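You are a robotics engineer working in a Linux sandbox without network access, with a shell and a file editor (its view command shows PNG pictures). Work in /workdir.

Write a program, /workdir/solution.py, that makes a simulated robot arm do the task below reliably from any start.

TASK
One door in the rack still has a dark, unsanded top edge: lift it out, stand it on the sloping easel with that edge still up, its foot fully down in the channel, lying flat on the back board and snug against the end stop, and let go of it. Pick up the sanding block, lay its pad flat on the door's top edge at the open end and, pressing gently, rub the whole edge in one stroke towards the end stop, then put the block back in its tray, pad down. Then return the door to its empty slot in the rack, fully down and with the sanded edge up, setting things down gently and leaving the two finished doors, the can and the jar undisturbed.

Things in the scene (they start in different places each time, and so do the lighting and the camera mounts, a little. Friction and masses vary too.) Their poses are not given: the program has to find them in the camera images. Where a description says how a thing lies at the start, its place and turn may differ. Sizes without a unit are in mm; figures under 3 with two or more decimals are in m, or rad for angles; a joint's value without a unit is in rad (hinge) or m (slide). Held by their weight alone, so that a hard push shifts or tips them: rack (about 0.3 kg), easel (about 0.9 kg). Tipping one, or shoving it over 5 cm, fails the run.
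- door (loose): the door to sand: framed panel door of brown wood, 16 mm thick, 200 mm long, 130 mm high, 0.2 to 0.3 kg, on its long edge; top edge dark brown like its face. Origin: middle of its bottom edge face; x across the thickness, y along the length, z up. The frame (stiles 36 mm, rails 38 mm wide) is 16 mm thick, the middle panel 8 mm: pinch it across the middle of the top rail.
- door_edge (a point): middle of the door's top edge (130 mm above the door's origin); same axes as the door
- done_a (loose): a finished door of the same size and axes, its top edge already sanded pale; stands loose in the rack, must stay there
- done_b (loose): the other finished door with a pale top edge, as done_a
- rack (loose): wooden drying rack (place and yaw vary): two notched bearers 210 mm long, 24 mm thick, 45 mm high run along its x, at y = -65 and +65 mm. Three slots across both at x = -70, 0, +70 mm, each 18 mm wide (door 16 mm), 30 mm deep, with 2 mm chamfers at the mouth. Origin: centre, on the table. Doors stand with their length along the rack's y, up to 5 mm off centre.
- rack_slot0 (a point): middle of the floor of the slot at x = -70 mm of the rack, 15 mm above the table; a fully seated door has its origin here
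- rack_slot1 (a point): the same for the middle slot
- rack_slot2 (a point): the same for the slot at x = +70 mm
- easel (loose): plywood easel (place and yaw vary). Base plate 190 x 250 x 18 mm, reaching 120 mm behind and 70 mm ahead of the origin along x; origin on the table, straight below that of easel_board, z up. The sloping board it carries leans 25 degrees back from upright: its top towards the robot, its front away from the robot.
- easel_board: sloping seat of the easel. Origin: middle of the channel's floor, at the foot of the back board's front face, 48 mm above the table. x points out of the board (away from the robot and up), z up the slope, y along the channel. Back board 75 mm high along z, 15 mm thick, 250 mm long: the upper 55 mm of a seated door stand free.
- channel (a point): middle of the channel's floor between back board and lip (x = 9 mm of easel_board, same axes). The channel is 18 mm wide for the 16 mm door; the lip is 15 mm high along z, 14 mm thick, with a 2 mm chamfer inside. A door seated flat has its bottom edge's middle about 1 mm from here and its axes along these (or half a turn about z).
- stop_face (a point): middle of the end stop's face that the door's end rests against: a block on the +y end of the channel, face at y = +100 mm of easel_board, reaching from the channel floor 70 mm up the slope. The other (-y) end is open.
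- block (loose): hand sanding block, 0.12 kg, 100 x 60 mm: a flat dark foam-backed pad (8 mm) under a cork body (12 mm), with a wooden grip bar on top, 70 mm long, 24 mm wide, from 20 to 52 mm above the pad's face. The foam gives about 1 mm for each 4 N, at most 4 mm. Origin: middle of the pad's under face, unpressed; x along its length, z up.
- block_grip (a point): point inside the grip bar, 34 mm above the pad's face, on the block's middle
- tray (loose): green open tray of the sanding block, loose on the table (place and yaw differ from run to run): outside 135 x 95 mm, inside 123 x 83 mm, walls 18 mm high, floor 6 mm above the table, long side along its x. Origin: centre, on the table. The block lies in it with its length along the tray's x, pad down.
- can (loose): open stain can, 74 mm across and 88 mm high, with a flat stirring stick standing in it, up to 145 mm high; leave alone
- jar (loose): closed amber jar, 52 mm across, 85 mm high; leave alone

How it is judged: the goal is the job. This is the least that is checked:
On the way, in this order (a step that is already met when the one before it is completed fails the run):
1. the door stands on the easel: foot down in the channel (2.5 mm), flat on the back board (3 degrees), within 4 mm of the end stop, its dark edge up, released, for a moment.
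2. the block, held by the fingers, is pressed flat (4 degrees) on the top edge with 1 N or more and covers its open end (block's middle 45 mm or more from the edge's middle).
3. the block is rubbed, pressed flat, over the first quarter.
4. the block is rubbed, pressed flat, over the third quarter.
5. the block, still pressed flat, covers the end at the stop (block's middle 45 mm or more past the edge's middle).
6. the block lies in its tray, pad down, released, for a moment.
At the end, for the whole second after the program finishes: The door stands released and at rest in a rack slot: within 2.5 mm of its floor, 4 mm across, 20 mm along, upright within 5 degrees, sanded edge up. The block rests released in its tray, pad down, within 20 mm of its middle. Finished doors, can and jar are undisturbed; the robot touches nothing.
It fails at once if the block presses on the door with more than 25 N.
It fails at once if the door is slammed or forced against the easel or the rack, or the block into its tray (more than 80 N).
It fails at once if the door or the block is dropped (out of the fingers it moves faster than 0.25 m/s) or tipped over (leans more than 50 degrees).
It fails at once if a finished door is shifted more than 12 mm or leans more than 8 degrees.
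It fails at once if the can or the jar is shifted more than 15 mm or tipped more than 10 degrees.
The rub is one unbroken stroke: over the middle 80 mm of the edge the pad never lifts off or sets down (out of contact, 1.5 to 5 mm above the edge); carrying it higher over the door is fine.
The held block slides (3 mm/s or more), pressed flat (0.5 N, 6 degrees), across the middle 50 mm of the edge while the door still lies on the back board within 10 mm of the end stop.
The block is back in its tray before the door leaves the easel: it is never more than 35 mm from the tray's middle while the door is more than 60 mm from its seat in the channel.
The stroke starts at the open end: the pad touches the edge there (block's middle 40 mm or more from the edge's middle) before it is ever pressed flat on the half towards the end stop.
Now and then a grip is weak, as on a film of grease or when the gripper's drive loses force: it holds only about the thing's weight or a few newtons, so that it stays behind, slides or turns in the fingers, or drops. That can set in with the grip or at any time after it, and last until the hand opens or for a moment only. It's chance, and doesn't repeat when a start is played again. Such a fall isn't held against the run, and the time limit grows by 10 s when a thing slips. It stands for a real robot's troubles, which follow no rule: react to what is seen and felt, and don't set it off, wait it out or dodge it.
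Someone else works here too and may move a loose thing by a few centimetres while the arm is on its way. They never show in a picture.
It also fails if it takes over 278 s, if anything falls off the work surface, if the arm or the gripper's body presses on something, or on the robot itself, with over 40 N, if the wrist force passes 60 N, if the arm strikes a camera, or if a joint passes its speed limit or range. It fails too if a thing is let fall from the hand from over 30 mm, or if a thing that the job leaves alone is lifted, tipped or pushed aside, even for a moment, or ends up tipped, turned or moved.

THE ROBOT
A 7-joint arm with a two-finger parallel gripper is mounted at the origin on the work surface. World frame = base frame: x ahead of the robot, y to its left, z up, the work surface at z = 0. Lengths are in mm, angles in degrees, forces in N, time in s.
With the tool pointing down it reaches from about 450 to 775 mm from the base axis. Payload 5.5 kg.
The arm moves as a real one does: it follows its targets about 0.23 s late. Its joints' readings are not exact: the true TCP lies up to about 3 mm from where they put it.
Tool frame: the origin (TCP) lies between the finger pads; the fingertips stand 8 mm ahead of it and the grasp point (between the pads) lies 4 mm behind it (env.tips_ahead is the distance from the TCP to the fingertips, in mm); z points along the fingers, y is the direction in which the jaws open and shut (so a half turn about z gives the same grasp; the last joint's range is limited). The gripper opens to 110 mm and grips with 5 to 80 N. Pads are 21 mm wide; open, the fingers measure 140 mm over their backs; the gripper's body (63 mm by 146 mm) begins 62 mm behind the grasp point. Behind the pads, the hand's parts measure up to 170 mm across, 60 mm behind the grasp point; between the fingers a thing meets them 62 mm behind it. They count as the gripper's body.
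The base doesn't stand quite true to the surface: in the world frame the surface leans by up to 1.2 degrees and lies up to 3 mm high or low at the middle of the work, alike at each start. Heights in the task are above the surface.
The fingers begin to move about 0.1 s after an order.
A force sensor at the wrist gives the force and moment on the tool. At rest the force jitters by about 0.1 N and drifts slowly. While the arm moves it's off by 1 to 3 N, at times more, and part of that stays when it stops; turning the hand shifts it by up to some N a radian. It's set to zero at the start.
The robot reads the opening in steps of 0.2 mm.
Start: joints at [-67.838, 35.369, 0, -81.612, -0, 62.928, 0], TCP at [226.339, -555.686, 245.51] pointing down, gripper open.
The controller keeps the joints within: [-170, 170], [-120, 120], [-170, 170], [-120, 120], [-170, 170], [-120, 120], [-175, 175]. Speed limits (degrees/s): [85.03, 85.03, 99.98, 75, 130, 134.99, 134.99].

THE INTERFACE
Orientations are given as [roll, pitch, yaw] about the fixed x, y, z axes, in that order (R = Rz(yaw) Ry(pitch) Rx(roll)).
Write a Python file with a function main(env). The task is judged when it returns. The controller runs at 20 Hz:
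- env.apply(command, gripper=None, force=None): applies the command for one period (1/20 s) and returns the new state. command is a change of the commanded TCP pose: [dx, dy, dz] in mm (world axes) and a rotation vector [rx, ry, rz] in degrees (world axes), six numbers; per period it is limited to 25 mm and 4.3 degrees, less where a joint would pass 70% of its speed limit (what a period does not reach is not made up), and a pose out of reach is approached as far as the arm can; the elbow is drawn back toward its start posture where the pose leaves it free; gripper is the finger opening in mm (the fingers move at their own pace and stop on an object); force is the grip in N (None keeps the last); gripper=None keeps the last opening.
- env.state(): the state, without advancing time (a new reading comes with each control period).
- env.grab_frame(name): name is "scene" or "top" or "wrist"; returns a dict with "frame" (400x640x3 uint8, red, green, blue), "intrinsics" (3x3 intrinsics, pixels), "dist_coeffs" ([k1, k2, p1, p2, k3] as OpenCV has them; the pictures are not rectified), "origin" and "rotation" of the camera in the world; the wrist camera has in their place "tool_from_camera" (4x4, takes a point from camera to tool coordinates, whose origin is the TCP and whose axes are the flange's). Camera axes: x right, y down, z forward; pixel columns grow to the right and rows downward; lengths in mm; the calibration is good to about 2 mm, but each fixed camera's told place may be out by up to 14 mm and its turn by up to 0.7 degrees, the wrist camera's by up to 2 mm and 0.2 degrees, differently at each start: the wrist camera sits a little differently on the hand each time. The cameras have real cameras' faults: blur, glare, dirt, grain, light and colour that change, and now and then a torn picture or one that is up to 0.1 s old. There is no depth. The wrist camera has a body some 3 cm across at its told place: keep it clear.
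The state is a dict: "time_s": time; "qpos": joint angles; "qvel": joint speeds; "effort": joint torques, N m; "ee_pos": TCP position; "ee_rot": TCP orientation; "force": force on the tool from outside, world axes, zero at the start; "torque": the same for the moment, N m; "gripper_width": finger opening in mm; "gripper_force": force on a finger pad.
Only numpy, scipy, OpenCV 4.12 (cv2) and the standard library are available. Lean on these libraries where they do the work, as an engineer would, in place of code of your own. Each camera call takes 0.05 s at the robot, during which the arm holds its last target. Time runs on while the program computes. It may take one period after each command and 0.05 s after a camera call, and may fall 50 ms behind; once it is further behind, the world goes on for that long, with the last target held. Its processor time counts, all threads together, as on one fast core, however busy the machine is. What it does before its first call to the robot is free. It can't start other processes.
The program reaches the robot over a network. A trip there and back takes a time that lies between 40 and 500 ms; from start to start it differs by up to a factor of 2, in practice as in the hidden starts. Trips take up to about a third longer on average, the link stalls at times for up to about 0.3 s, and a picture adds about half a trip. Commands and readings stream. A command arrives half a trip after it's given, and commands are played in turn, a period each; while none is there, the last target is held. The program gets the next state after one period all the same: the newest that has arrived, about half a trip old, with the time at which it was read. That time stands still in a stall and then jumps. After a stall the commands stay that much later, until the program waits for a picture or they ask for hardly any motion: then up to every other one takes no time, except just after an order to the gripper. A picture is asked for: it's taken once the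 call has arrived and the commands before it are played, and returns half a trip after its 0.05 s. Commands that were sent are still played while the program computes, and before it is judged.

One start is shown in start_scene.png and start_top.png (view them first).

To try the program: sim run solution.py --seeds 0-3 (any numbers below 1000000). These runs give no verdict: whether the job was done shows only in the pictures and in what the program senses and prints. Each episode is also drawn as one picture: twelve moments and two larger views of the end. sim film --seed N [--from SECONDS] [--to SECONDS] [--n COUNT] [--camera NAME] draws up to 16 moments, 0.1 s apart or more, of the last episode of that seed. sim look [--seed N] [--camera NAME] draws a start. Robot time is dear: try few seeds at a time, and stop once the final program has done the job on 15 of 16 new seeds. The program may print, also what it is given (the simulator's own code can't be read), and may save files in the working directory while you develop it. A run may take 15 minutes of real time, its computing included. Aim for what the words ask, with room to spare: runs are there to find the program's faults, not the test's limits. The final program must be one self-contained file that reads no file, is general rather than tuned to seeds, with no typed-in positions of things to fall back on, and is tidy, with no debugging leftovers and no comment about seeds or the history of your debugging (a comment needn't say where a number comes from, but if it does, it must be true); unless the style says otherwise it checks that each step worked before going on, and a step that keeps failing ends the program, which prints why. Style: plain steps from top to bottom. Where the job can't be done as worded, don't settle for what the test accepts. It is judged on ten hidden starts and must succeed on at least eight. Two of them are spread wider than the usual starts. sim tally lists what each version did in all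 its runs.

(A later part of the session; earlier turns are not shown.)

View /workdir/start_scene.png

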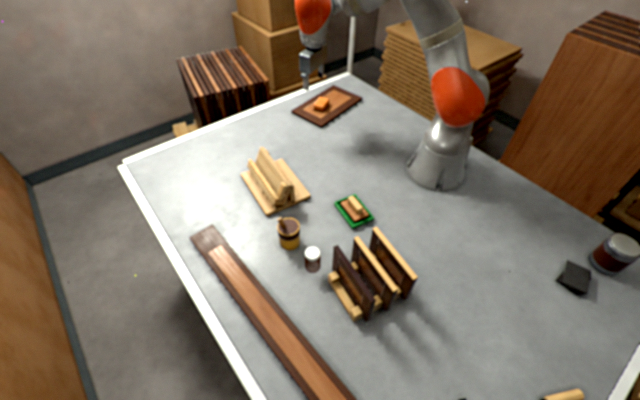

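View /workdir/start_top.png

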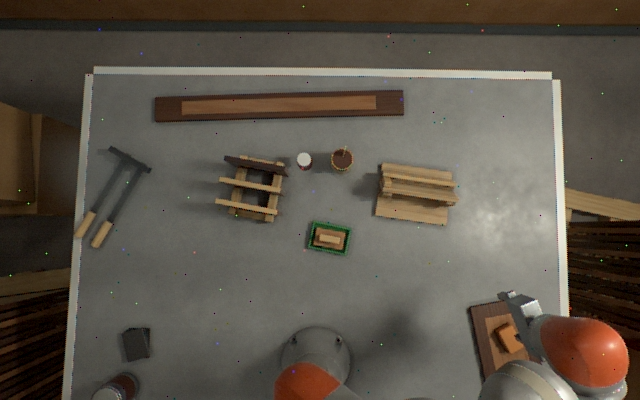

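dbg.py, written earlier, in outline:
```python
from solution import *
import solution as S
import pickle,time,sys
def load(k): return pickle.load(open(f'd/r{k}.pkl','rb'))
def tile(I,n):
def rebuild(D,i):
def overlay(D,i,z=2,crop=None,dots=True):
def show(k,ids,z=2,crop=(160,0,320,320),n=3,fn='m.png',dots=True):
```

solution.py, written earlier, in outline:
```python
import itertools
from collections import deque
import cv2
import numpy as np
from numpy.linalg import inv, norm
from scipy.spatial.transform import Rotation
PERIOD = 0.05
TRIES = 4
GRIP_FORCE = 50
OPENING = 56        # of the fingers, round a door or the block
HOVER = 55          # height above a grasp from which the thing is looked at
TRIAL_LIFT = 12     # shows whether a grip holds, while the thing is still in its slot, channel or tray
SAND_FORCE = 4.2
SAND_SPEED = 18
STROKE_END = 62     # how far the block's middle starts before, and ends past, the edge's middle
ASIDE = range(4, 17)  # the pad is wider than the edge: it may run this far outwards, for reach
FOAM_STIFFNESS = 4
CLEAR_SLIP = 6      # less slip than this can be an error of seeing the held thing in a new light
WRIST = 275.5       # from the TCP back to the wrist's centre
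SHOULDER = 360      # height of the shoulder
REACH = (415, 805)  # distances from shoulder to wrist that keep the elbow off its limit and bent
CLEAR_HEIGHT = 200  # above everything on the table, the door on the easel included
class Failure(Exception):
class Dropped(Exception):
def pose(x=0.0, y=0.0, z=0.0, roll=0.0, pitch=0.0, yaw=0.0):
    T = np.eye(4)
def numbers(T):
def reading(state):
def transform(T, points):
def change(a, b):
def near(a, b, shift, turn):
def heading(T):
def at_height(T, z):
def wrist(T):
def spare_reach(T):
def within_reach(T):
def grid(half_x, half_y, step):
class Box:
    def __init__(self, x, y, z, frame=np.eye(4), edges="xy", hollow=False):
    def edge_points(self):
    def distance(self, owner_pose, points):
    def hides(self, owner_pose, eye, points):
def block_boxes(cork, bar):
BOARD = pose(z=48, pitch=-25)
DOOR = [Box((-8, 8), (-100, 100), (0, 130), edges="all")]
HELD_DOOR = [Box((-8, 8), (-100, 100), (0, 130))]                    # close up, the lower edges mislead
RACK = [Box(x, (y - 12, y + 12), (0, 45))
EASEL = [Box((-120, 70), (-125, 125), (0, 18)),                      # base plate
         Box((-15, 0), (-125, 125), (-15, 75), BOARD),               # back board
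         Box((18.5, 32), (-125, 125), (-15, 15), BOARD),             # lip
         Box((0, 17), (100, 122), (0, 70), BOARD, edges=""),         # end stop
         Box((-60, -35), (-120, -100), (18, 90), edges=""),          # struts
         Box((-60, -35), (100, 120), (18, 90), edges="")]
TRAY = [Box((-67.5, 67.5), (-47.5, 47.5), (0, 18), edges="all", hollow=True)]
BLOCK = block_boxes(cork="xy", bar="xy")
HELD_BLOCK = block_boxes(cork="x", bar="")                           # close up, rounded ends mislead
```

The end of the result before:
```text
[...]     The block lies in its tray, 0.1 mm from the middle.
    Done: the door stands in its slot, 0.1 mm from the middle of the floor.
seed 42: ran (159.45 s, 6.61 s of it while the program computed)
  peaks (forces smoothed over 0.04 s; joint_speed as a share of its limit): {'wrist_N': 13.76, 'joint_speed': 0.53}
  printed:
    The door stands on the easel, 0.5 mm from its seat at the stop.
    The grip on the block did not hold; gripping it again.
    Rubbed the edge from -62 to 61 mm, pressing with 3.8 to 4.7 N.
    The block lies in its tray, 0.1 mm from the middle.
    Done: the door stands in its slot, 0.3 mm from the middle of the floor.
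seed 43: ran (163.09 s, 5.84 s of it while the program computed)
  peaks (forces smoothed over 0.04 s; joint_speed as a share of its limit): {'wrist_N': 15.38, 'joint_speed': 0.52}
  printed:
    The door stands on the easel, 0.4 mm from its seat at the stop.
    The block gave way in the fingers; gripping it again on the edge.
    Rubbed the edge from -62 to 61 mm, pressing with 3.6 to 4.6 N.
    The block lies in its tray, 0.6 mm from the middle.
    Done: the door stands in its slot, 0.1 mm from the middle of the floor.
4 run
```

```bash
cd /workdir && sim run solution.py --seeds 44-47 2>&1 | grep -v drawn
```

```text
seed 44: ran (169.02 s, 4.08 s of it while the program computed)
  peaks (forces smoothed over 0.04 s; joint_speed as a share of its limit): {'wrist_N': 16.23, 'joint_speed': 0.56}
  printed:
    The door stands on the easel, 0.4 mm from its seat at the stop.
    The grip on the block did not hold; gripping it again.
    Rubbed the edge from -62 to 61 mm, pressing with 3.6 to 4.6 N.
    The block lies in its tray, 0.2 mm from the middle.
    Done: the door stands in its slot, 0.5 mm from the middle of the floor.
seed 45: ran (170.82 s, 5.45 s of it while the program computed)
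  peaks (forces smoothed over 0.04 s; joint_speed as a share of its limit): {'wrist_N': 16.86, 'joint_speed': 0.52}
  printed:
    The door stands on the easel, 0.5 mm from its seat at the stop.
    Rubbed the edge from -62 to 61 mm, pressing with 3.4 to 4.8 N.
    The block lies in its tray, 0.6 mm from the middle.
    Done: the door stands in its slot, 0.5 mm from the middle of the floor.
seed 46: ran (146.01 s, 4.83 s of it while the program computed)
  peaks (forces smoothed over 0.04 s; joint_speed as a share of its limit): {'wrist_N': 11.93, 'joint_speed': 0.52}
  printed:
    The door stands on the easel, 0.7 mm from its seat at the stop.
    Rubbed the edge from -62 to 61 mm, pressing with 3.7 to 4.7 N.
    The block lies in its tray, 0.1 mm from the middle.
    Done: the door stands in its slot, 0.4 mm from the middle of the floor.
seed 47: ran (149.98 s, 7.92 s of it while the program computed)
  peaks (forces smoothed over 0.04 s; joint_speed as a share of its limit): {'wrist_N': 6.27, 'joint_speed': 0.53}
  printed:
    The door stands on the easel, 0.7 mm from its seat at the stop.
    Rubbed the edge from -62 to 60 mm, pressing with 3.9 to 4.7 N.
    The block lies in its tray, 0.2 mm from the middle.
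    Done: the door stands in its slot, 0.1 mm from the middle of the floor.
4 run
```

```bash
cd /workdir && sim run solution.py --seeds 48-51 2>&1 | grep -v drawn
```

```text
seed 48: ran (147.67 s, 3.31 s of it while the program computed)
  peaks (forces smoothed over 0.04 s; joint_speed as a share of its limit): {'wrist_N': 16.57, 'joint_speed': 0.52}; upsets: ['easel was moved 16 mm at 4.6 s']
  printed:
    The door stands on the easel, 0.3 mm from its seat at the stop.
    Rubbed the edge from -62 to 61 mm, pressing with 3.7 to 4.7 N.
    The block lies in its tray, 0.5 mm from the middle.
    Done: the door stands in its slot, 0.4 mm from the middle of the floor.
seed 49: ran (174.48 s, 3.37 s of it while the program computed)
  peaks (forces smoothed over 0.04 s; joint_speed as a share of its limit): {'wrist_N': 12.45, 'joint_speed': 0.51}; upsets: ['easel was moved 26 mm at 7.3 s']
  printed:
    The door stands on the easel, 0.5 mm from its seat at the stop.
    Rubbed the edge from -62 to 61 mm, pressing with 3.4 to 4.9 N.
    The block lies in its tray, 0.4 mm from the middle.
    Done: the door stands in its slot, 0.1 mm from the middle of the floor.
seed 50: ran (168.97 s, 4.12 s of it while the program computed)
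  peaks (forces smoothed over 0.04 s; joint_speed as a share of its limit): {'wrist_N': 17.48, 'joint_speed': 0.52}
  printed:
    The door stands on the easel, 0.3 mm from its seat at the stop.
    Rubbed the edge from -62 to 61 mm, pressing with 3.6 to 5.0 N.
    The block lies in its tray, 0.4 mm from the middle.
    Done: the door stands in its slot, 0.3 mm from the middle of the floor.
seed 51: ran (166.66 s, 6.94 s of it while the program computed)
  peaks (forces smoothed over 0.04 s; joint_speed as a share of its limit): {'wrist_N': 18.45, 'joint_speed': 0.54}
  printed:
    The door stands on the easel, 0.3 mm from its seat at the stop.
    Rubbed the edge from -62 to 60 mm, pressing with 3.9 to 4.8 N.
    The block lies in its tray, 0.5 mm from the middle.
    The grip on the door did not hold; gripping it again.
    Done: the door stands in its slot, 0.5 mm from the middle of the floor.
4 run
```

```bash
cd /workdir && sim run solution.py --seeds 52-55 2>&1; sim tally | tail -9; cmp solution.py v5.py && echo same
```

```text
seed 52: ran (165.48 s, 4.04 s of it while the program computed)
  peaks (forces smoothed over 0.04 s; joint_speed as a share of its limit): {'wrist_N': 18.65, 'joint_speed': 0.59}
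  printed:
    The door stands on the easel, 0.7 mm from its seat at the stop.
    The grip on the block did not hold; gripping it again.
    Rubbed the edge from -62 to 60 mm, pressing with 3.8 to 4.8 N.
    The block lies in its tray, 0.1 mm from the middle.
    Done: the door stands in its slot, 0.2 mm from the middle of the floor.
seed 53: ran (153.26 s, 5.59 s of it while the program computed)
  peaks (forces smoothed over 0.04 s; joint_speed as a share of its limit): {'wrist_N': 8.66, 'joint_speed': 0.53}
  printed:
    The door stands on the easel, 0.7 mm from its seat at the stop.
    Rubbed the edge from -62 to 61 mm, pressing with 3.8 to 5.0 N.
    The block lies in its tray, 0.1 mm from the middle.
    Done: the door stands in its slot, 0.1 mm from the middle of the floor.
seed 54: ran (46.48 s, 2.67 s of it while the program computed)
  peaks (forces smoothed over 0.04 s; joint_speed as a share of its limit): {'wrist_N': 2.93, 'joint_speed': 0.52}; upsets: ['easel was moved 30 mm at 40.9 s']
  printed:
    Stopped: the easel is not to be seen where it should be.
seed 55: stopped at 75.55 s: the force at the wrist passed 60 N (75.55 s, 3.83 s of it while the program computed)
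  peaks (forces smoothed over 0.04 s; joint_speed as a share of its limit): {'wrist_N': 60.11, 'joint_speed': 0.58}; upsets: ['easel was moved 21 mm at 6.6 s']
seed 52 drawn, picture: /workdir/pics/film_50_52.png
seed 53 drawn, picture: /workdir/pics/film_50_53.png
seed 54 drawn, picture: /workdir/pics/film_50_54.png
seed 55 drawn, picture: /workdir/pics/film_50_55.png
4 run
version 10, dev.py: 4 runs, on seeds 123,127,131,142; peak wrist force 19 N, highest fall 3 mm
version 11, dev.py: 2 runs, on seeds 136,142; peak wrist force 11 N, highest fall 1 mm
version 12, dev.py: 1 runs, on seeds 142; peak wrist force 12 N, highest fall 0 mm
version 13, dev.py: 2 runs, on seeds 20,142; peak wrist force 13 N, highest fall 0 mm
version 14, dev2.py: 1 runs, on seeds 21; peak wrist force 16 N, highest fall 0 mm
version 15, solution.py: 4 runs, on seeds 30-33; peak wrist force 17 N, highest fall 0 mm
version 16, dev.py: 1 runs, on seeds 33; peak wrist force 1 N, highest fall 0 mm
version 17, dev.py: 1 runs, on seeds 33; peak wrist force 12 N, highest fall 0 mm
version 18, solution.py as it stands: 16 runs, on seeds 40-55; peak wrist force 60 N, highest fall 0 mm
same
```

```bash
cd /workdir && cp pics/film_50_55.png f55.png; sim film --seed 55 --from 66 --to 75.5 --n 12; cat solution.py wrap.py > dev.py; sim run dev.py --seeds 54,55 2>&1; ls d/r2[89]* d/r3[0-9]* 2>/dev/null
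```

View /workdir/pics/film_50_55.png

```text
picture: /workdir/pics/part_0_55.png
seed 54: ran (46.97 s, 2.91 s of it while the program computed)
  peaks (forces smoothed over 0.04 s; joint_speed as a share of its limit): {'wrist_N': 2.93, 'joint_speed': 0.52}; upsets: ['easel was moved 30 mm at 41.4 s']
  printed:
    Stopped: the easel is not to be seen where it should be.
    log 28
seed 55: stopped at 74.26 s: the force at the wrist passed 60 N (74.26 s, 3.38 s of it while the program computed)
  peaks (forces smoothed over 0.04 s; joint_speed as a share of its limit): {'wrist_N': 60.08, 'joint_speed': 0.58}; upsets: ['easel was moved 21 mm at 6.9 s']
  printed:
    log 29
seed 54 drawn, picture: /workdir/pics/film_52_54.png
seed 55 drawn, picture: /workdir/pics/film_52_55.png
2 run
d/r28.pkl
d/r28.txt
d/r29.pkl
d/r29.txt
```

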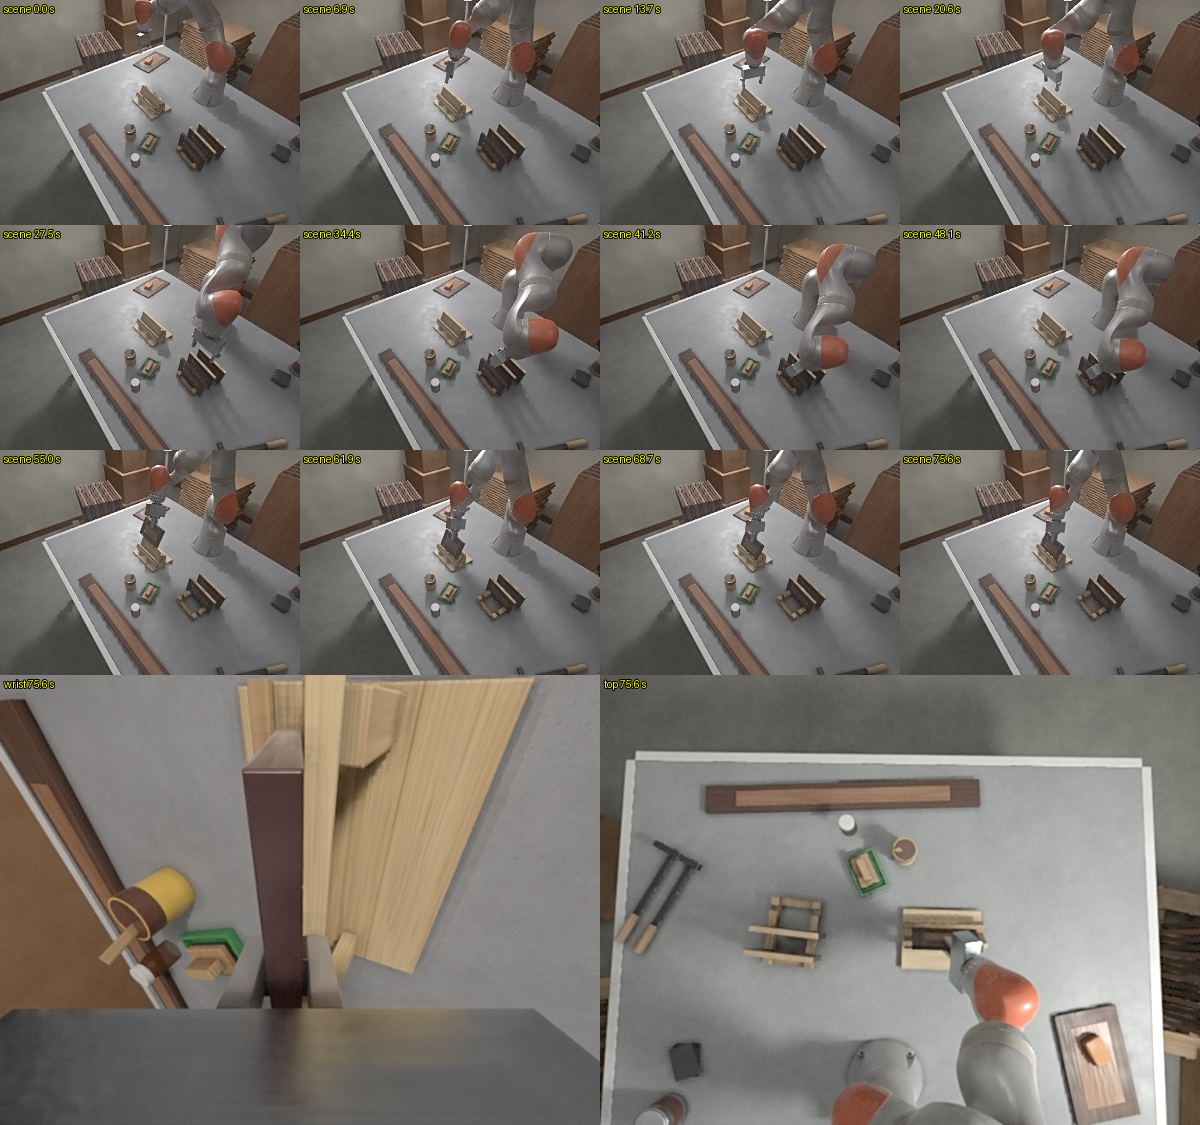

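```bash
cd /workdir && cut -c1-260 d/r28.txt; cut -c1-260 d/r29.txt; python -c "
from dbg import *
trace(29,60,76,4)
D=load(28);E=load(29)
n=len(D['shots']);m=len(E['shots'])
cv2.imwrite('m.png',tile([overlay(D,i,2,(160,0,320,320)) for i in (n-1,)]+[overlay(E,i,2,(160,0,320,320)) for i in range(m-5,m)],3))"
```

View /workdir/m.png

```text
   0.0 >> find_roughly
   1.3 >> survey
   5.3   match 4 easel 0.95 [-2.8   4.86 -3.6 ] 0.51s
   8.5   match 5 easel 0.82 [0.96 0.68 0.04] 0.45s
  11.8   match 6 easel 0.76 [-1.14  0.43  0.06] 0.64s
  16.5   match 7 rack 0.93 [-9.69 10.26  1.24] 0.87s
  19.9   match 8 rack 0.94 [-1.19 -0.13 -0.13] 1.06s
  19.9 cam [ 0.08 -0.44 -0.38 -0.13  0.06 -0.03] joints [ 0.    0.02 -0.03 -0.02 -0.28  0.03 -0.04] table [ 0.    0.    6.02 -0.19  0.89  0.  ] trip 0.19999999999999998 easel [ 618.78 -323.92   -9.29] rack [437.28 231.39   1.3 ] tray [591.93 -48.    78.  ]
  19.9 >> pick_up
  19.9   plan lean 0 [(271, 87), (81, 146)]
  22.7   match 9 rack 1.00 [-0.4  -0.08  0.02] 0.20s
  22.7   match 9 door 1.00 [0.05 4.19 0.   0.   0.02 0.05] 0.04s
  27.1   feel from 24.0 1.8 4 False left 0.0
  29.8   feel from 27.1 15 6 False left 0.0
  30.6   match 10 rack 0.96 [-0.27 -0.04 -0.04] 0.18s
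  33.4   held 12 door True 1.00 [ 0.   -0.06  0.01  0.  ] slip 0.1 ref [-0.08  0.59  1.84] F 50
  40.1   held 13 door True 0.98 [ 0.   -0.16  0.03  0.  ] slip 0.2 ref [-0.08  0.59  1.84] F 50
  40.1   match 13 easel 0.91 [-0.08 -0.11  0.08] 0.33s
  42.5   held 14 door True 0.98 [ 0.   -0.    0.02  0.  ] slip 0.0 ref [-0.08  0.59  1.84] F 50
  42.5   match 14 easel 0.13 [0. 0. 0.] 0.26s
  43.3   held 15 door True 0.98 [0.   0.05 0.02 0.  ] slip 0.1 ref [-0.08  0.59  1.84] F 50
  43.3   match 15 easel 0.13 [0. 0. 0.] 0.27s
  44.2   held 16 door True 0.98 [0.   0.02 0.03 0.  ] slip 0.0 ref [-0.08  0.59  1.84] F 50
  44.2   match 16 easel 0.15 [0. 0. 0.] 0.26s
  45.0   held 17 door True 0.98 [0.   0.04 0.02 0.  ] slip 0.0 ref [-0.08  0.59  1.84] F 50
  45.0   match 17 easel 0.13 [0. 0. 0.] 0.25s
   0.0 >> find_roughly
   1.5 >> survey
   5.8   match 4 easel 0.86 [20.79 -3.13 -1.69] 0.58s
   9.1   match 5 easel 0.81 [ 8.1  20.23 -0.02] 0.46s
  12.4   match 6 easel 0.90 [ 0.22  1.76 -0.09] 0.34s
  17.4   match 7 easel 0.84 [-1.53 -2.73  0.3 ] 0.48s
  20.7   match 8 easel 0.82 [ 1.08  1.47 -0.28] 0.41s
  24.2   match 9 easel 0.93 [0.44 1.28 0.01] 0.41s
  28.4   match 10 rack 0.97 [15.46  4.27 -0.76] 0.79s
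  31.8   match 11 rack 0.95 [-0.21  1.13  0.08] 0.72s
  31.8 cam [-0.17 -0.05  1.81 -0.01 -0.05 -0.02] joints [ 0.   -0.09 -0.08 -0.06 -0.19  0.14 -0.01] table [ 0.    0.    7.65 -0.25  0.98  0.  ] trip 0.23886666666666667 easel [ 457.5  -175.62   -1.66] rack [453.72 298.06  -6.67] tray [635.9  76.   24. ]
  31.8 >> pick_up
  31.8   plan lean 20 [(264, 141), (97, -4)]
  35.5   match 12 rack 0.90 [0.22 0.44 0.05] 0.52s
  35.5   match 12 door 0.84 [-0.24  1.02  0.    0.   -0.09 -0.08] 0.11s
  40.3   feel from 37.0 1.7 4 False left 0.0
  43.1   feel from 40.3 15 6 False left 0.0
  44.0   match 13 rack 0.82 [-0.49  0.06  0.01] 0.50s
  47.0   held 15 door True 0.92 [ 0.   -0.17  0.08  0.  ] slip 0.2 ref [-0.28 -0.12  2.43] F 50
  55.3   match 16 hold 0.98 [ 0.22  1.44 -0.15  0.   -0.05  0.46] 0.03s
  55.3   held 16 door True 0.98 [ 0.22  1.44 -0.15  0.46] slip 1.4 ref [-0.28 -0.12  2.43] F 50
  55.3   match 16 easel 0.88 [-0.62 -1.47  0.08] 0.15s
  57.6   held 17 door True 0.92 [ 0.    0.94 -0.17  0.  ] slip 0.9 ref [-0.28 -0.12  2.43] F 50
  57.6   match 17 easel 0.72 [ 0.11 -0.38  0.02] 0.25s
  57.6 >> lower_door
  59.8   match 18 hold 0.58 [ 0.44  1.06 -0.16  0.   -0.02  0.24] 0.23s
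  59.8   held 18 door True 0.58 [ 0.44  1.06 -0.16  0.24] slip 1.1 ref [-0.28 -0.12  2.43] F 50
  59.8   match 18 easel 0.99 [-0.01  1.21 -0.06] 0.04s
  64.3   feel from 61.1 1.7 4 False left 0.65
  65.6   feel from 64.3 15 6 False left 0.0
  65.6 >> push_to_stop
  68.8   feel from 65.6 1.7 2.5 True left 9.28
  73.6   feel from 70.0 1.7 1.5 False left 3.13
60.03 [0. 0. 0.] [0. 0. 0.] [-1.2  -1.22  2.07] [ 0.88 -0.64  0.02] 15.9 50.0
60.23 [-2.57 -2.93  5.09] [ 0.01 -0.02  0.  ] [-1.12 -1.17  2.01] [ 0.88 -0.63  0.02] 15.9 50.0
60.43 [-3.13 -3.37  7.83] [-0.92 -1.3   1.85] [-1.36 -0.91  2.09] [ 0.88 -0.63  0.02] 15.9 50.0
60.63 [-3.13 -3.37  7.83] [-2.61 -3.18  5.76] [-0.82 -1.22  2.27] [ 0.89 -0.65  0.01] 15.9 50.0
60.83 [-3.13 -3.37  7.83] [-3.24 -3.84  7.98] [-1.1  -1.19  2.3 ] [ 0.88 -0.64  0.01] 15.9 50.0
61.03 [-3.13 -3.37  7.83] [-3.39 -3.97  8.48] [-0.97 -1.16  1.96] [ 0.88 -0.64  0.02] 15.9 50.0
61.23 [-3.13 -3.37  7.91] [-3.45 -4.05  8.56] [-1.1  -1.2   2.07] [ 0.88 -0.65  0.01] 15.9 50.0
61.42 [-3.2  -3.42  8.23] [-3.43 -4.04  8.61] [-1.11 -1.24  1.99] [ 0.88 -0.64  0.02] 15.9 50.0
61.63 [-3.26 -3.47  8.55] [-3.45 -4.04  8.75] [-1.16 -1.39  1.99] [ 0.88 -0.64  0.02] 15.9 50.0
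61.83 [-3.33 -3.53  8.87] [-3.46 -4.08  9.05] [-1.1  -1.46  2.13] [ 0.88 -0.64  0.01] 15.9 50.0
62.03 [-3.4  -3.58  9.19] [-3.55 -4.18  9.35] [-0.99 -1.32  2.01] [ 0.88 -0.64  0.02] 15.9 50.0
62.23 [-3.46 -3.64  9.51] [-3.61 -4.22  9.67] [-1.12 -1.48  1.85] [ 0.88 -0.65  0.02] 15.9 50.0
62.42 [-3.53 -3.69  9.83] [-3.68 -4.27  9.99] [-1.3  -1.41  2.12] [ 0.88 -0.64  0.02] 15.9 50.0
62.63 [-3.59 -3.75 10.15] [-3.77 -4.32 10.3 ] [-1.05 -1.23  1.97] [ 0.88 -0.64  0.02] 15.9 50.0
62.83 [-3.66 -3.8  10.47] [-3.84 -4.38 10.61] [-1.14 -1.4   1.96] [ 0.88 -0.64  0.02] 15.9 50.0
63.02 [-3.72 -3.86 10.79] [-3.91 -4.45 10.92] [-1.28 -1.51  2.15] [ 0.87 -0.65  0.02] 15.9 50.0
63.23 [-3.79 -3.91 11.11] [-3.96 -4.49 11.25] [-1.11 -1.43  1.93] [ 0.88 -0.64  0.02] 15.9 50.0
63.43 [-3.85 -3.97 11.43] [-4.04 -4.52 11.57] [-1.02 -1.29  2.06] [ 0.88 -0.64  0.02] 15.9 50.0
63.62 [-3.92 -4.03 11.75] [-4.11 -4.59 11.86] [-1.08 -1.2   2.12] [ 0.88 -0.64  0.01] 15.9 50.0
63.83 [-3.96 -4.07 11.99] [-4.16 -4.67 12.22] [-1.19 -1.15  2.07] [ 0.88 -0.64  0.01] 15.9 50.0
64.03 [-3.96 -4.07 11.99] [-4.2  -4.72 12.54] [-0.95 -1.36  1.96] [ 0.88 -0.64  0.02] 15.9 50.0
64.23 [-3.96 -4.07 11.99] [-4.24 -4.76 12.78] [-1.05 -1.18  2.02] [ 0.88 -0.64  0.02] 15.9 50.0
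64.42 [-4.18 -4.1  12.65] [-4.28 -4.77 12.8 ] [-1.03 -1.24  2.02] [ 0.88 -0.64  0.02] 15.9 50.0
64.62 [-5.02 -4.23 15.32] [-4.27 -4.74 12.82] [-1.03 -1.31  1.81] [ 0.88 -0.63  0.01] 15.9 50.0
64.83 [-5.87 -4.36 17.99] [-4.54 -4.81 13.6 ] [-0.97 -1.29  2.1 ] [ 0.87 -0.64  0.01] 15.9 50.0
65.03 [-6.72 -4.49 20.66] [-5.25 -4.92 15.89] [-0.81 -1.2   2.14] [ 0.88 -0.64  0.01] 15.9 50.0
65.23 [-6.94 -4.52 21.33] [-6.09 -5.02 18.43] [-1.08 -0.93  2.01] [ 0.87 -0.64  0.01] 15.9 50.0
65.43 [-6.94 -4.52 21.33] [-6.86 -5.16 20.92] [-1.31 -0.99  2.24] [ 0.88 -0.64  0.01] 15.9 50.0
65.62 [-6.94 -4.52 21.33] [-7.15 -5.22 21.9 ] [-1.01 -1.17  2.18] [ 0.88 -0.63  0.01] 15.9 50.0
65.83 [-7.02 -4.52 21.57] [-7.24 -5.22 22.13] [-1.09 -1.24  2.13] [ 0.88 -0.64  0.01] 15.9 50.0
66.03 [-7.13 -4.52 21.88] [-7.26 -5.21 22.18] [-1.12 -1.24  2.28] [ 0.88 -0.64  0.01] 15.9 50.0
66.23 [-7.25 -4.52 22.19] [-7.31 -5.22 22.38] [-0.99 -1.14  2.24] [ 0.88 -0.64  0.  ] 15.9 50.0
66.43 [-7.36 -4.52 22.51] [-7.45 -5.19 22.66] [-0.88 -1.13  2.13] [ 0.88 -0.63  0.02] 15.9 50.0
66.63 [-7.47 -4.52 22.82] [-7.52 -5.23 23.01] [-0.88 -1.26  2.21] [ 0.87 -0.64  0.01] 15.9 50.0
66.83 [-7.59 -4.52 23.13] [-7.67 -5.22 23.29] [-0.96 -1.27  2.22] [ 0.87 -0.64  0.01] 15.9 50.0
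67.03 [-7.7  -4.52 23.45] [-7.76 -5.22 23.6 ] [-1.12 -1.31  2.11] [ 0.88 -0.64  0.01] 15.9 50.0
67.23 [-7.81 -4.52 23.76] [-7.86 -5.18 23.92] [-1.22 -1.3   2.02] [ 0.88 -0.64  0.01] 15.9 50.0
67.43 [-7.93 -4.52 24.07] [-8.03 -5.25 24.24] [-1.01 -1.34  2.05] [ 0.88 -0.64  0.02] 15.9 50.0
67.63 [-8.04 -4.52 24.39] [-8.12 -5.21 24.55] [-1.   -1.31  2.2 ] [ 0.87 -0.63  0.02] 15.9 50.0
67.83 [-8.15 -4.52 24.7 ] [-8.23 -5.2  24.84] [-1.21 -1.38  2.24] [ 0.87 -0.64  0.01] 15.9 50.0
68.03 [-8.26 -4.52 25.01] [-8.32 -5.22 25.18] [-1.16 -1.17  2.11] [ 0.88 -0.64  0.01] 15.9 50.0
68.23 [-8.38 -4.52 25.33] [-8.44 -5.24 25.51] [-1.04 -1.08  2.04] [ 0.88 -0.63  0.01] 15.9 50.0
68.42 [-8.2  -4.52 24.83] [-8.49 -5.12 25.65] [  2.98  -0.84 -10.74] [ 0.76  0.12 -0.04] 15.9 50.0
68.62 [-8.2  -4.52 24.83] [-8.49 -4.95 25.84] [  5.49   0.72 -17.93] [ 0.38  0.59 -0.08] 15.9 50.0
68.83 [-8.2  -4.52 24.83] [-8.52 -5.12 25.75] [-0.34  0.    0.84] [ 0.5  -0.49  0.03] 15.9 50.0
69.02 [-7.85 -4.52 23.89] [-8.52 -5.16 25.7 ] [-0.94  0.16  2.46] [ 0.45 -0.6   0.09] 15.9 50.0
69.23 [-3.95 -4.23 25.45] [-8.47 -5.15 25.59] [-1.11  0.21  2.42] [ 0.46 -0.64  0.08] 15.9 50.0
69.42 [-3.69 -4.   25.66] [-7.99 -5.12 25.14] [-1.82  0.21  1.73] [ 0.47 -0.77  0.08] 15.9 50.0
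69.62 [-3.69 -4.   25.66] [-5.4  -4.95 25.9 ] [-1.39 -0.88  2.18] [ 0.78 -0.65  0.02] 15.9 50.0
69.83 [-3.69 -4.   25.66] [-4.26 -4.74 26.38] [-1.24 -1.14  2.16] [ 0.87 -0.64  0.01] 15.9 50.0
70.03 [-3.69 -4.   25.66] [-4.04 -4.7  26.48] [-1.22 -1.12  2.22] [ 0.88 -0.63  0.02] 15.9 50.0
70.23 [-3.53 -3.85 25.79] [-4.01 -4.69 26.5 ] [-1.35 -0.99  2.13] [ 0.88 -0.64  0.01] 15.9 50.0
70.43 [-3.36 -3.7  25.92] [-3.96 -4.67 26.53] [-1.23 -1.09  2.08] [ 0.88 -0.63  0.01] 15.9 50.0
70.62 [-3.19 -3.55 26.06] [-3.88 -4.56 26.6 ] [-1.27 -1.2   2.21] [ 0.88 -0.64  0.01] 15.9 50.0
70.83 [-3.03 -3.4  26.19] [-3.69 -4.41 26.73] [-1.31 -1.19  2.25] [ 0.88 -0.63  0.02] 15.9 50.0
71.03 [-2.86 -3.25 26.32] [-3.5  -4.27 26.89] [-1.32 -1.09  2.06] [ 0.88 -0.64  0.02] 15.9 50.0
71.22 [-2.69 -3.1  26.45] [-3.36 -4.13 27.01] [-1.33 -1.18  2.17] [ 0.88 -0.63  0.02] 15.9 50.0
71.43 [-2.52 -2.95 26.59] [-3.21 -3.99 27.14] [-1.43 -1.1   2.2 ] [ 0.88 -0.64  0.02] 15.9 50.0
71.62 [-2.36 -2.8  26.72] [-3.03 -3.8  27.26] [-1.26 -1.21  2.1 ] [ 0.88 -0.64  0.02] 15.9 50.0
71.83 [-2.19 -2.66 26.85] [-2.86 -3.68 27.41] [-1.29 -1.23  2.24] [ 0.88 -0.64  0.02] 15.9 50.0
72.03 [-2.02 -2.51 26.98] [-2.7  -3.53 27.53] [-1.22 -1.19  2.09] [ 0.88 -0.64  0.01] 15.9 50.0
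72.22 [-1.85 -2.36 27.12] [-2.52 -3.37 27.67] [-1.23 -1.21  2.21] [ 0.87 -0.64  0.02] 15.9 50.0
72.43 [-1.68 -2.21 27.25] [-2.36 -3.25 27.79] [-1.24 -1.41  2.29] [ 0.94 -0.65  0.04] 15.9 50.0
72.62 [-1.51 -2.06 27.39] [-2.2  -3.15 27.94] [-1.27 -2.12  1.28] [ 1.08 -0.62  0.1 ] 15.9 50.0
72.83 [-1.34 -1.91 27.52] [-2.08 -2.96 28.01] [-1.32 -2.54 -1.24] [ 1.2  -0.59  0.13] 15.9 50.0
73.03 [-1.17 -1.76 27.65] [-1.91 -2.83 28.15] [-1.17 -2.42 -1.55] [ 1.16 -0.57  0.12] 15.9 50.0
73.23 [-1.17 -1.76 27.65] [-1.77 -2.66 28.27] [-1.25 -2.4  -1.8 ] [ 1.17 -0.56  0.13] 15.9 50.0
73.43 [-1.17 -1.76 27.65] [-1.56 -2.52 28.4 ] [-1.33 -2.39 -1.96] [ 1.15 -0.54  0.12] 15.9 50.0
73.62 [-1.17 -1.76 27.65] [-1.53 -2.47 28.42] [-0.92 -2.37 -2.49] [ 1.14 -0.48  0.12] 15.9 50.0
73.83 [-2.61 -3.14 29.1 ] [-1.49 -2.46 28.44] [-0.86 -2.37 -2.6 ] [ 1.12 -0.48  0.13] 15.9 50.0
74.03 [-2.61 -3.14 29.1 ] [-1.65 -2.61 28.63] [  6.66   0.93 -20.37] [0.19 0.9  0.01] 15.9 50.0
```

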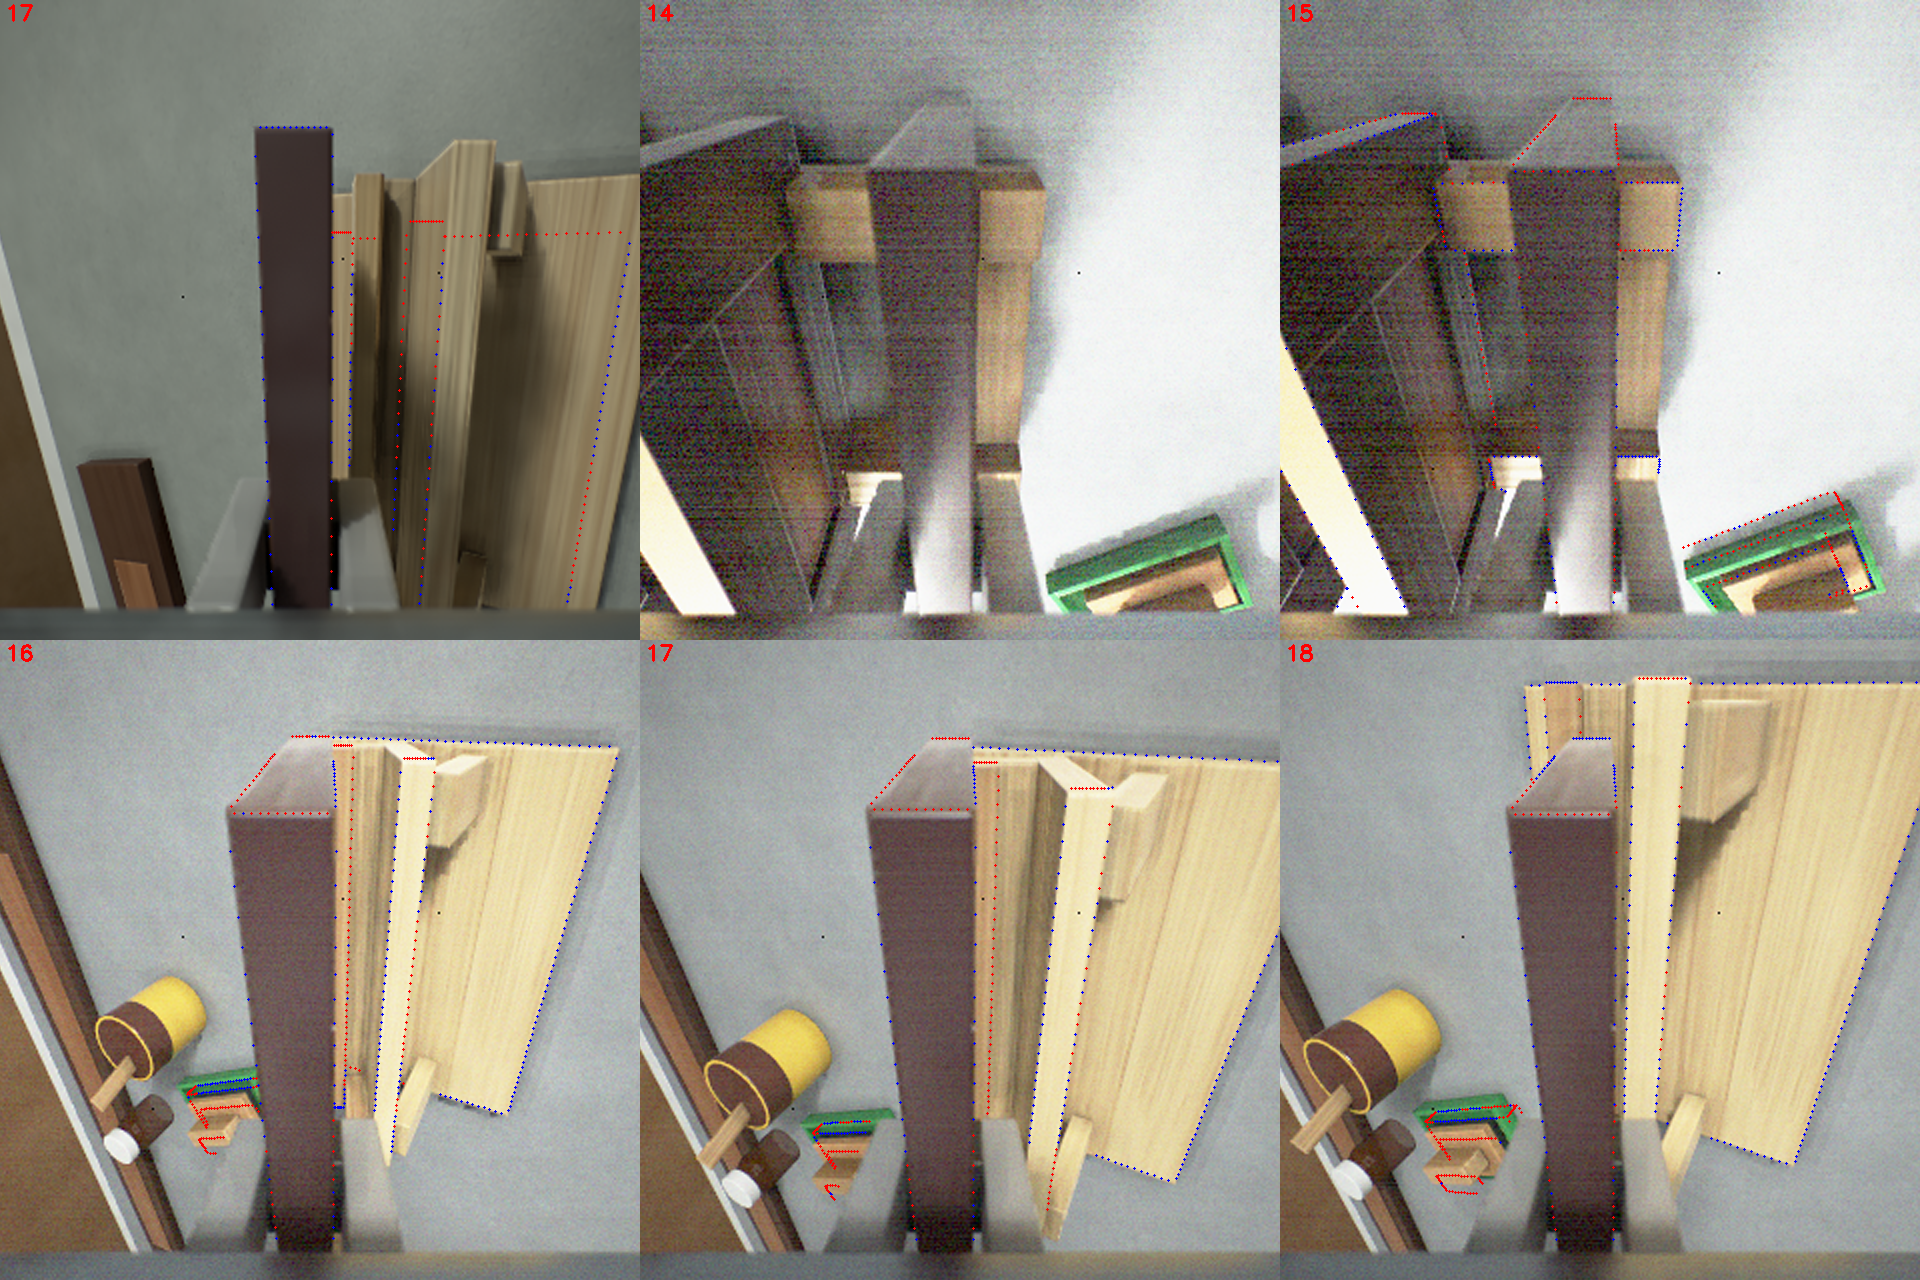

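```bash
cd /workdir && cat > t21.py <<'E'
from dbg import *
def world(D,i):
    v,sc=rebuild(D,i)
    w=Workplace(type('E',(),{'state':lambda s:D['shots'][0][2]})())
    held=v.state['gripper_width']<28
    for t,s in zip(w.scene[:3],sc): t.put(w.table,s.world(),ON_TABLE)
    for t,s in zip(w.scene[3:],sc[3:]):
        T=s.world(); g=transform(T,np.array([0,0,32 if t is w.block else 104.]))
        if held and norm(g-v.tool[:3,3])<15: t.put(w.hold,inv(v.tool@PINCH)@T,FIXED)
        else:
            b=w.tray if t is w.block else min((w.easel,w.rack),key=lambda b:norm(b.world()[:2,3]-T[:2,3])); t.put(b,inv(b.world())@T,t.spread)
    return w,v
if __name__=='__main__':
  D=load(28); w,v=world(D,17); e=w.easel
  search(v,e,[e],w.scene,grid(60,60,3),range(-15,16,3)); print('search',e.offset); print(fit([(v,e)],[e],w.scene),e.offset)
  R=[]
  for x,y in grid(36,36,6):
    e.offset=np.array([x,y,0,0,0,0.]); s=fit([(v,e)],[e],w.scene); R.append((round(s,2),*e.offset[[0,1,5]].round(1)))
  print(np.array(sorted(R)[-5:]))
  b=sorted(R)[-1]
  for t in range(-15,16,3):
    e.offset=np.zeros(6); search(v,e,[e],w.scene,grid(60,60,3),[t]); o=e.offset[[0,1,5]].copy(); print(t,o,round(fit([(v,e)],[e],w.scene),2))
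E
python t21.py
python - <<'E'
from solution import *
for e in [(457.5,-175.6,-1.7),(440,-160,0),(430,-150,-10),(430,-150,15),(477,-240,-10)]:
    E=pose(e[0],e[1],7,yaw=e[2]); out=[]
    for a in (0,12,20,24,28,32,36):
        L=lambda up:pose(z=11*abs(np.sin(np.radians(a))))@up@pose(pitch=a)
        d=max(spare_reach(E@SEAT@t@L(DOOR_GRASP)) for t in HALF_TURNS)
        b=max(min(spare_reach(E@SEAT@TOP_EDGE@pose(x,-16)@t@L(BLOCK_GRASP)) for x in(-62,62)) for t in HALF_TURNS)
        out.append(f'{a}:{d:.0f}/{b:.0f}')
    print(e,*out)
import pickle
R=pickle.load(open('d/lay.pkl','rb'))
A=np.array([[numbers(T)[[0,1,5]] for T in R[s]] for s in R]); print(A.min(0).round(),A.max(0).round())
I=[cv2.resize(cv2.imread(f'L/{s}.png')[50:230,190:430],None,fx=1,fy=1) for s in range(100,148)]
cv2.imwrite('m.png',np.vstack([np.hstack(I[i:i+8]) for i in range(0,48,8)]))
E
```

View /workdir/m.png

```text
search [-15. -27.   0.   0.   0.   0.]
0.9318181818181818 [-15.9  -25.16   0.     0.     0.    -0.04]
[[  0.49 -37.3  -22.4    1.5 ]
 [  0.49  -1.6  -25.8   -0.6 ]
 [  0.5   31.6  -10.9    0.7 ]
 [  0.93 -15.9  -25.2   -0.  ]
 [  0.93 -15.9  -25.2   -0.  ]]
-15 [ -3. -21. -15.] 0.42
-12 [ -9. -21. -12.] 0.37
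-9 [-60. -18.  -9.] 0.35
-6 [-18. -21.  -6.] 0.49
-3 [-15. -27.  -3.] 0.93
0 [-15. -27.   0.] 0.93
3 [-18. -24.   3.] 0.93
6 [-27. -27.   6.] 0.41
9 [ -6. -12.   9.] 0.57
12 [ -3. -12.  12.] 0.43
15 [ -3. -12.  15.] 0.48
(457.5, -175.6, -1.7) 0:-63/-83 12:-33/-62 20:-8/-43 24:5/-32 28:19/-21 32:33/-10 36:47/2
(440, -160, 0) 0:-84/-104 12:-52/-81 20:-26/-62 24:-13/-51 28:1/-40 32:15/-28 36:29/-16
(430, -150, -10) 0:-107/-111 12:-87/-103 20:-69/-92 24:-58/-85 28:-46/-77 32:-34/-68 36:-21/-59
(430, -150, 15) 0:-72/-109 12:-27/-70 20:5/-42 24:21/-28 28:37/-14 32:53/1 36:69/15
(477, -240, -10) 0:-23/-41 12:4/-22 20:26/-5 24:38/4 28:51/14 32:64/25 36:77/36
[[ 396. -399.  -13.]
 [ 390.  142.  -12.]
 [ 400. -131.  -91.]
 [ 400. -130.  -90.]] [[ 667. -169.   10.]
 [ 607.  405.   12.]
 [ 681.  112.   86.]
 [ 677.  110.   87.]]
```

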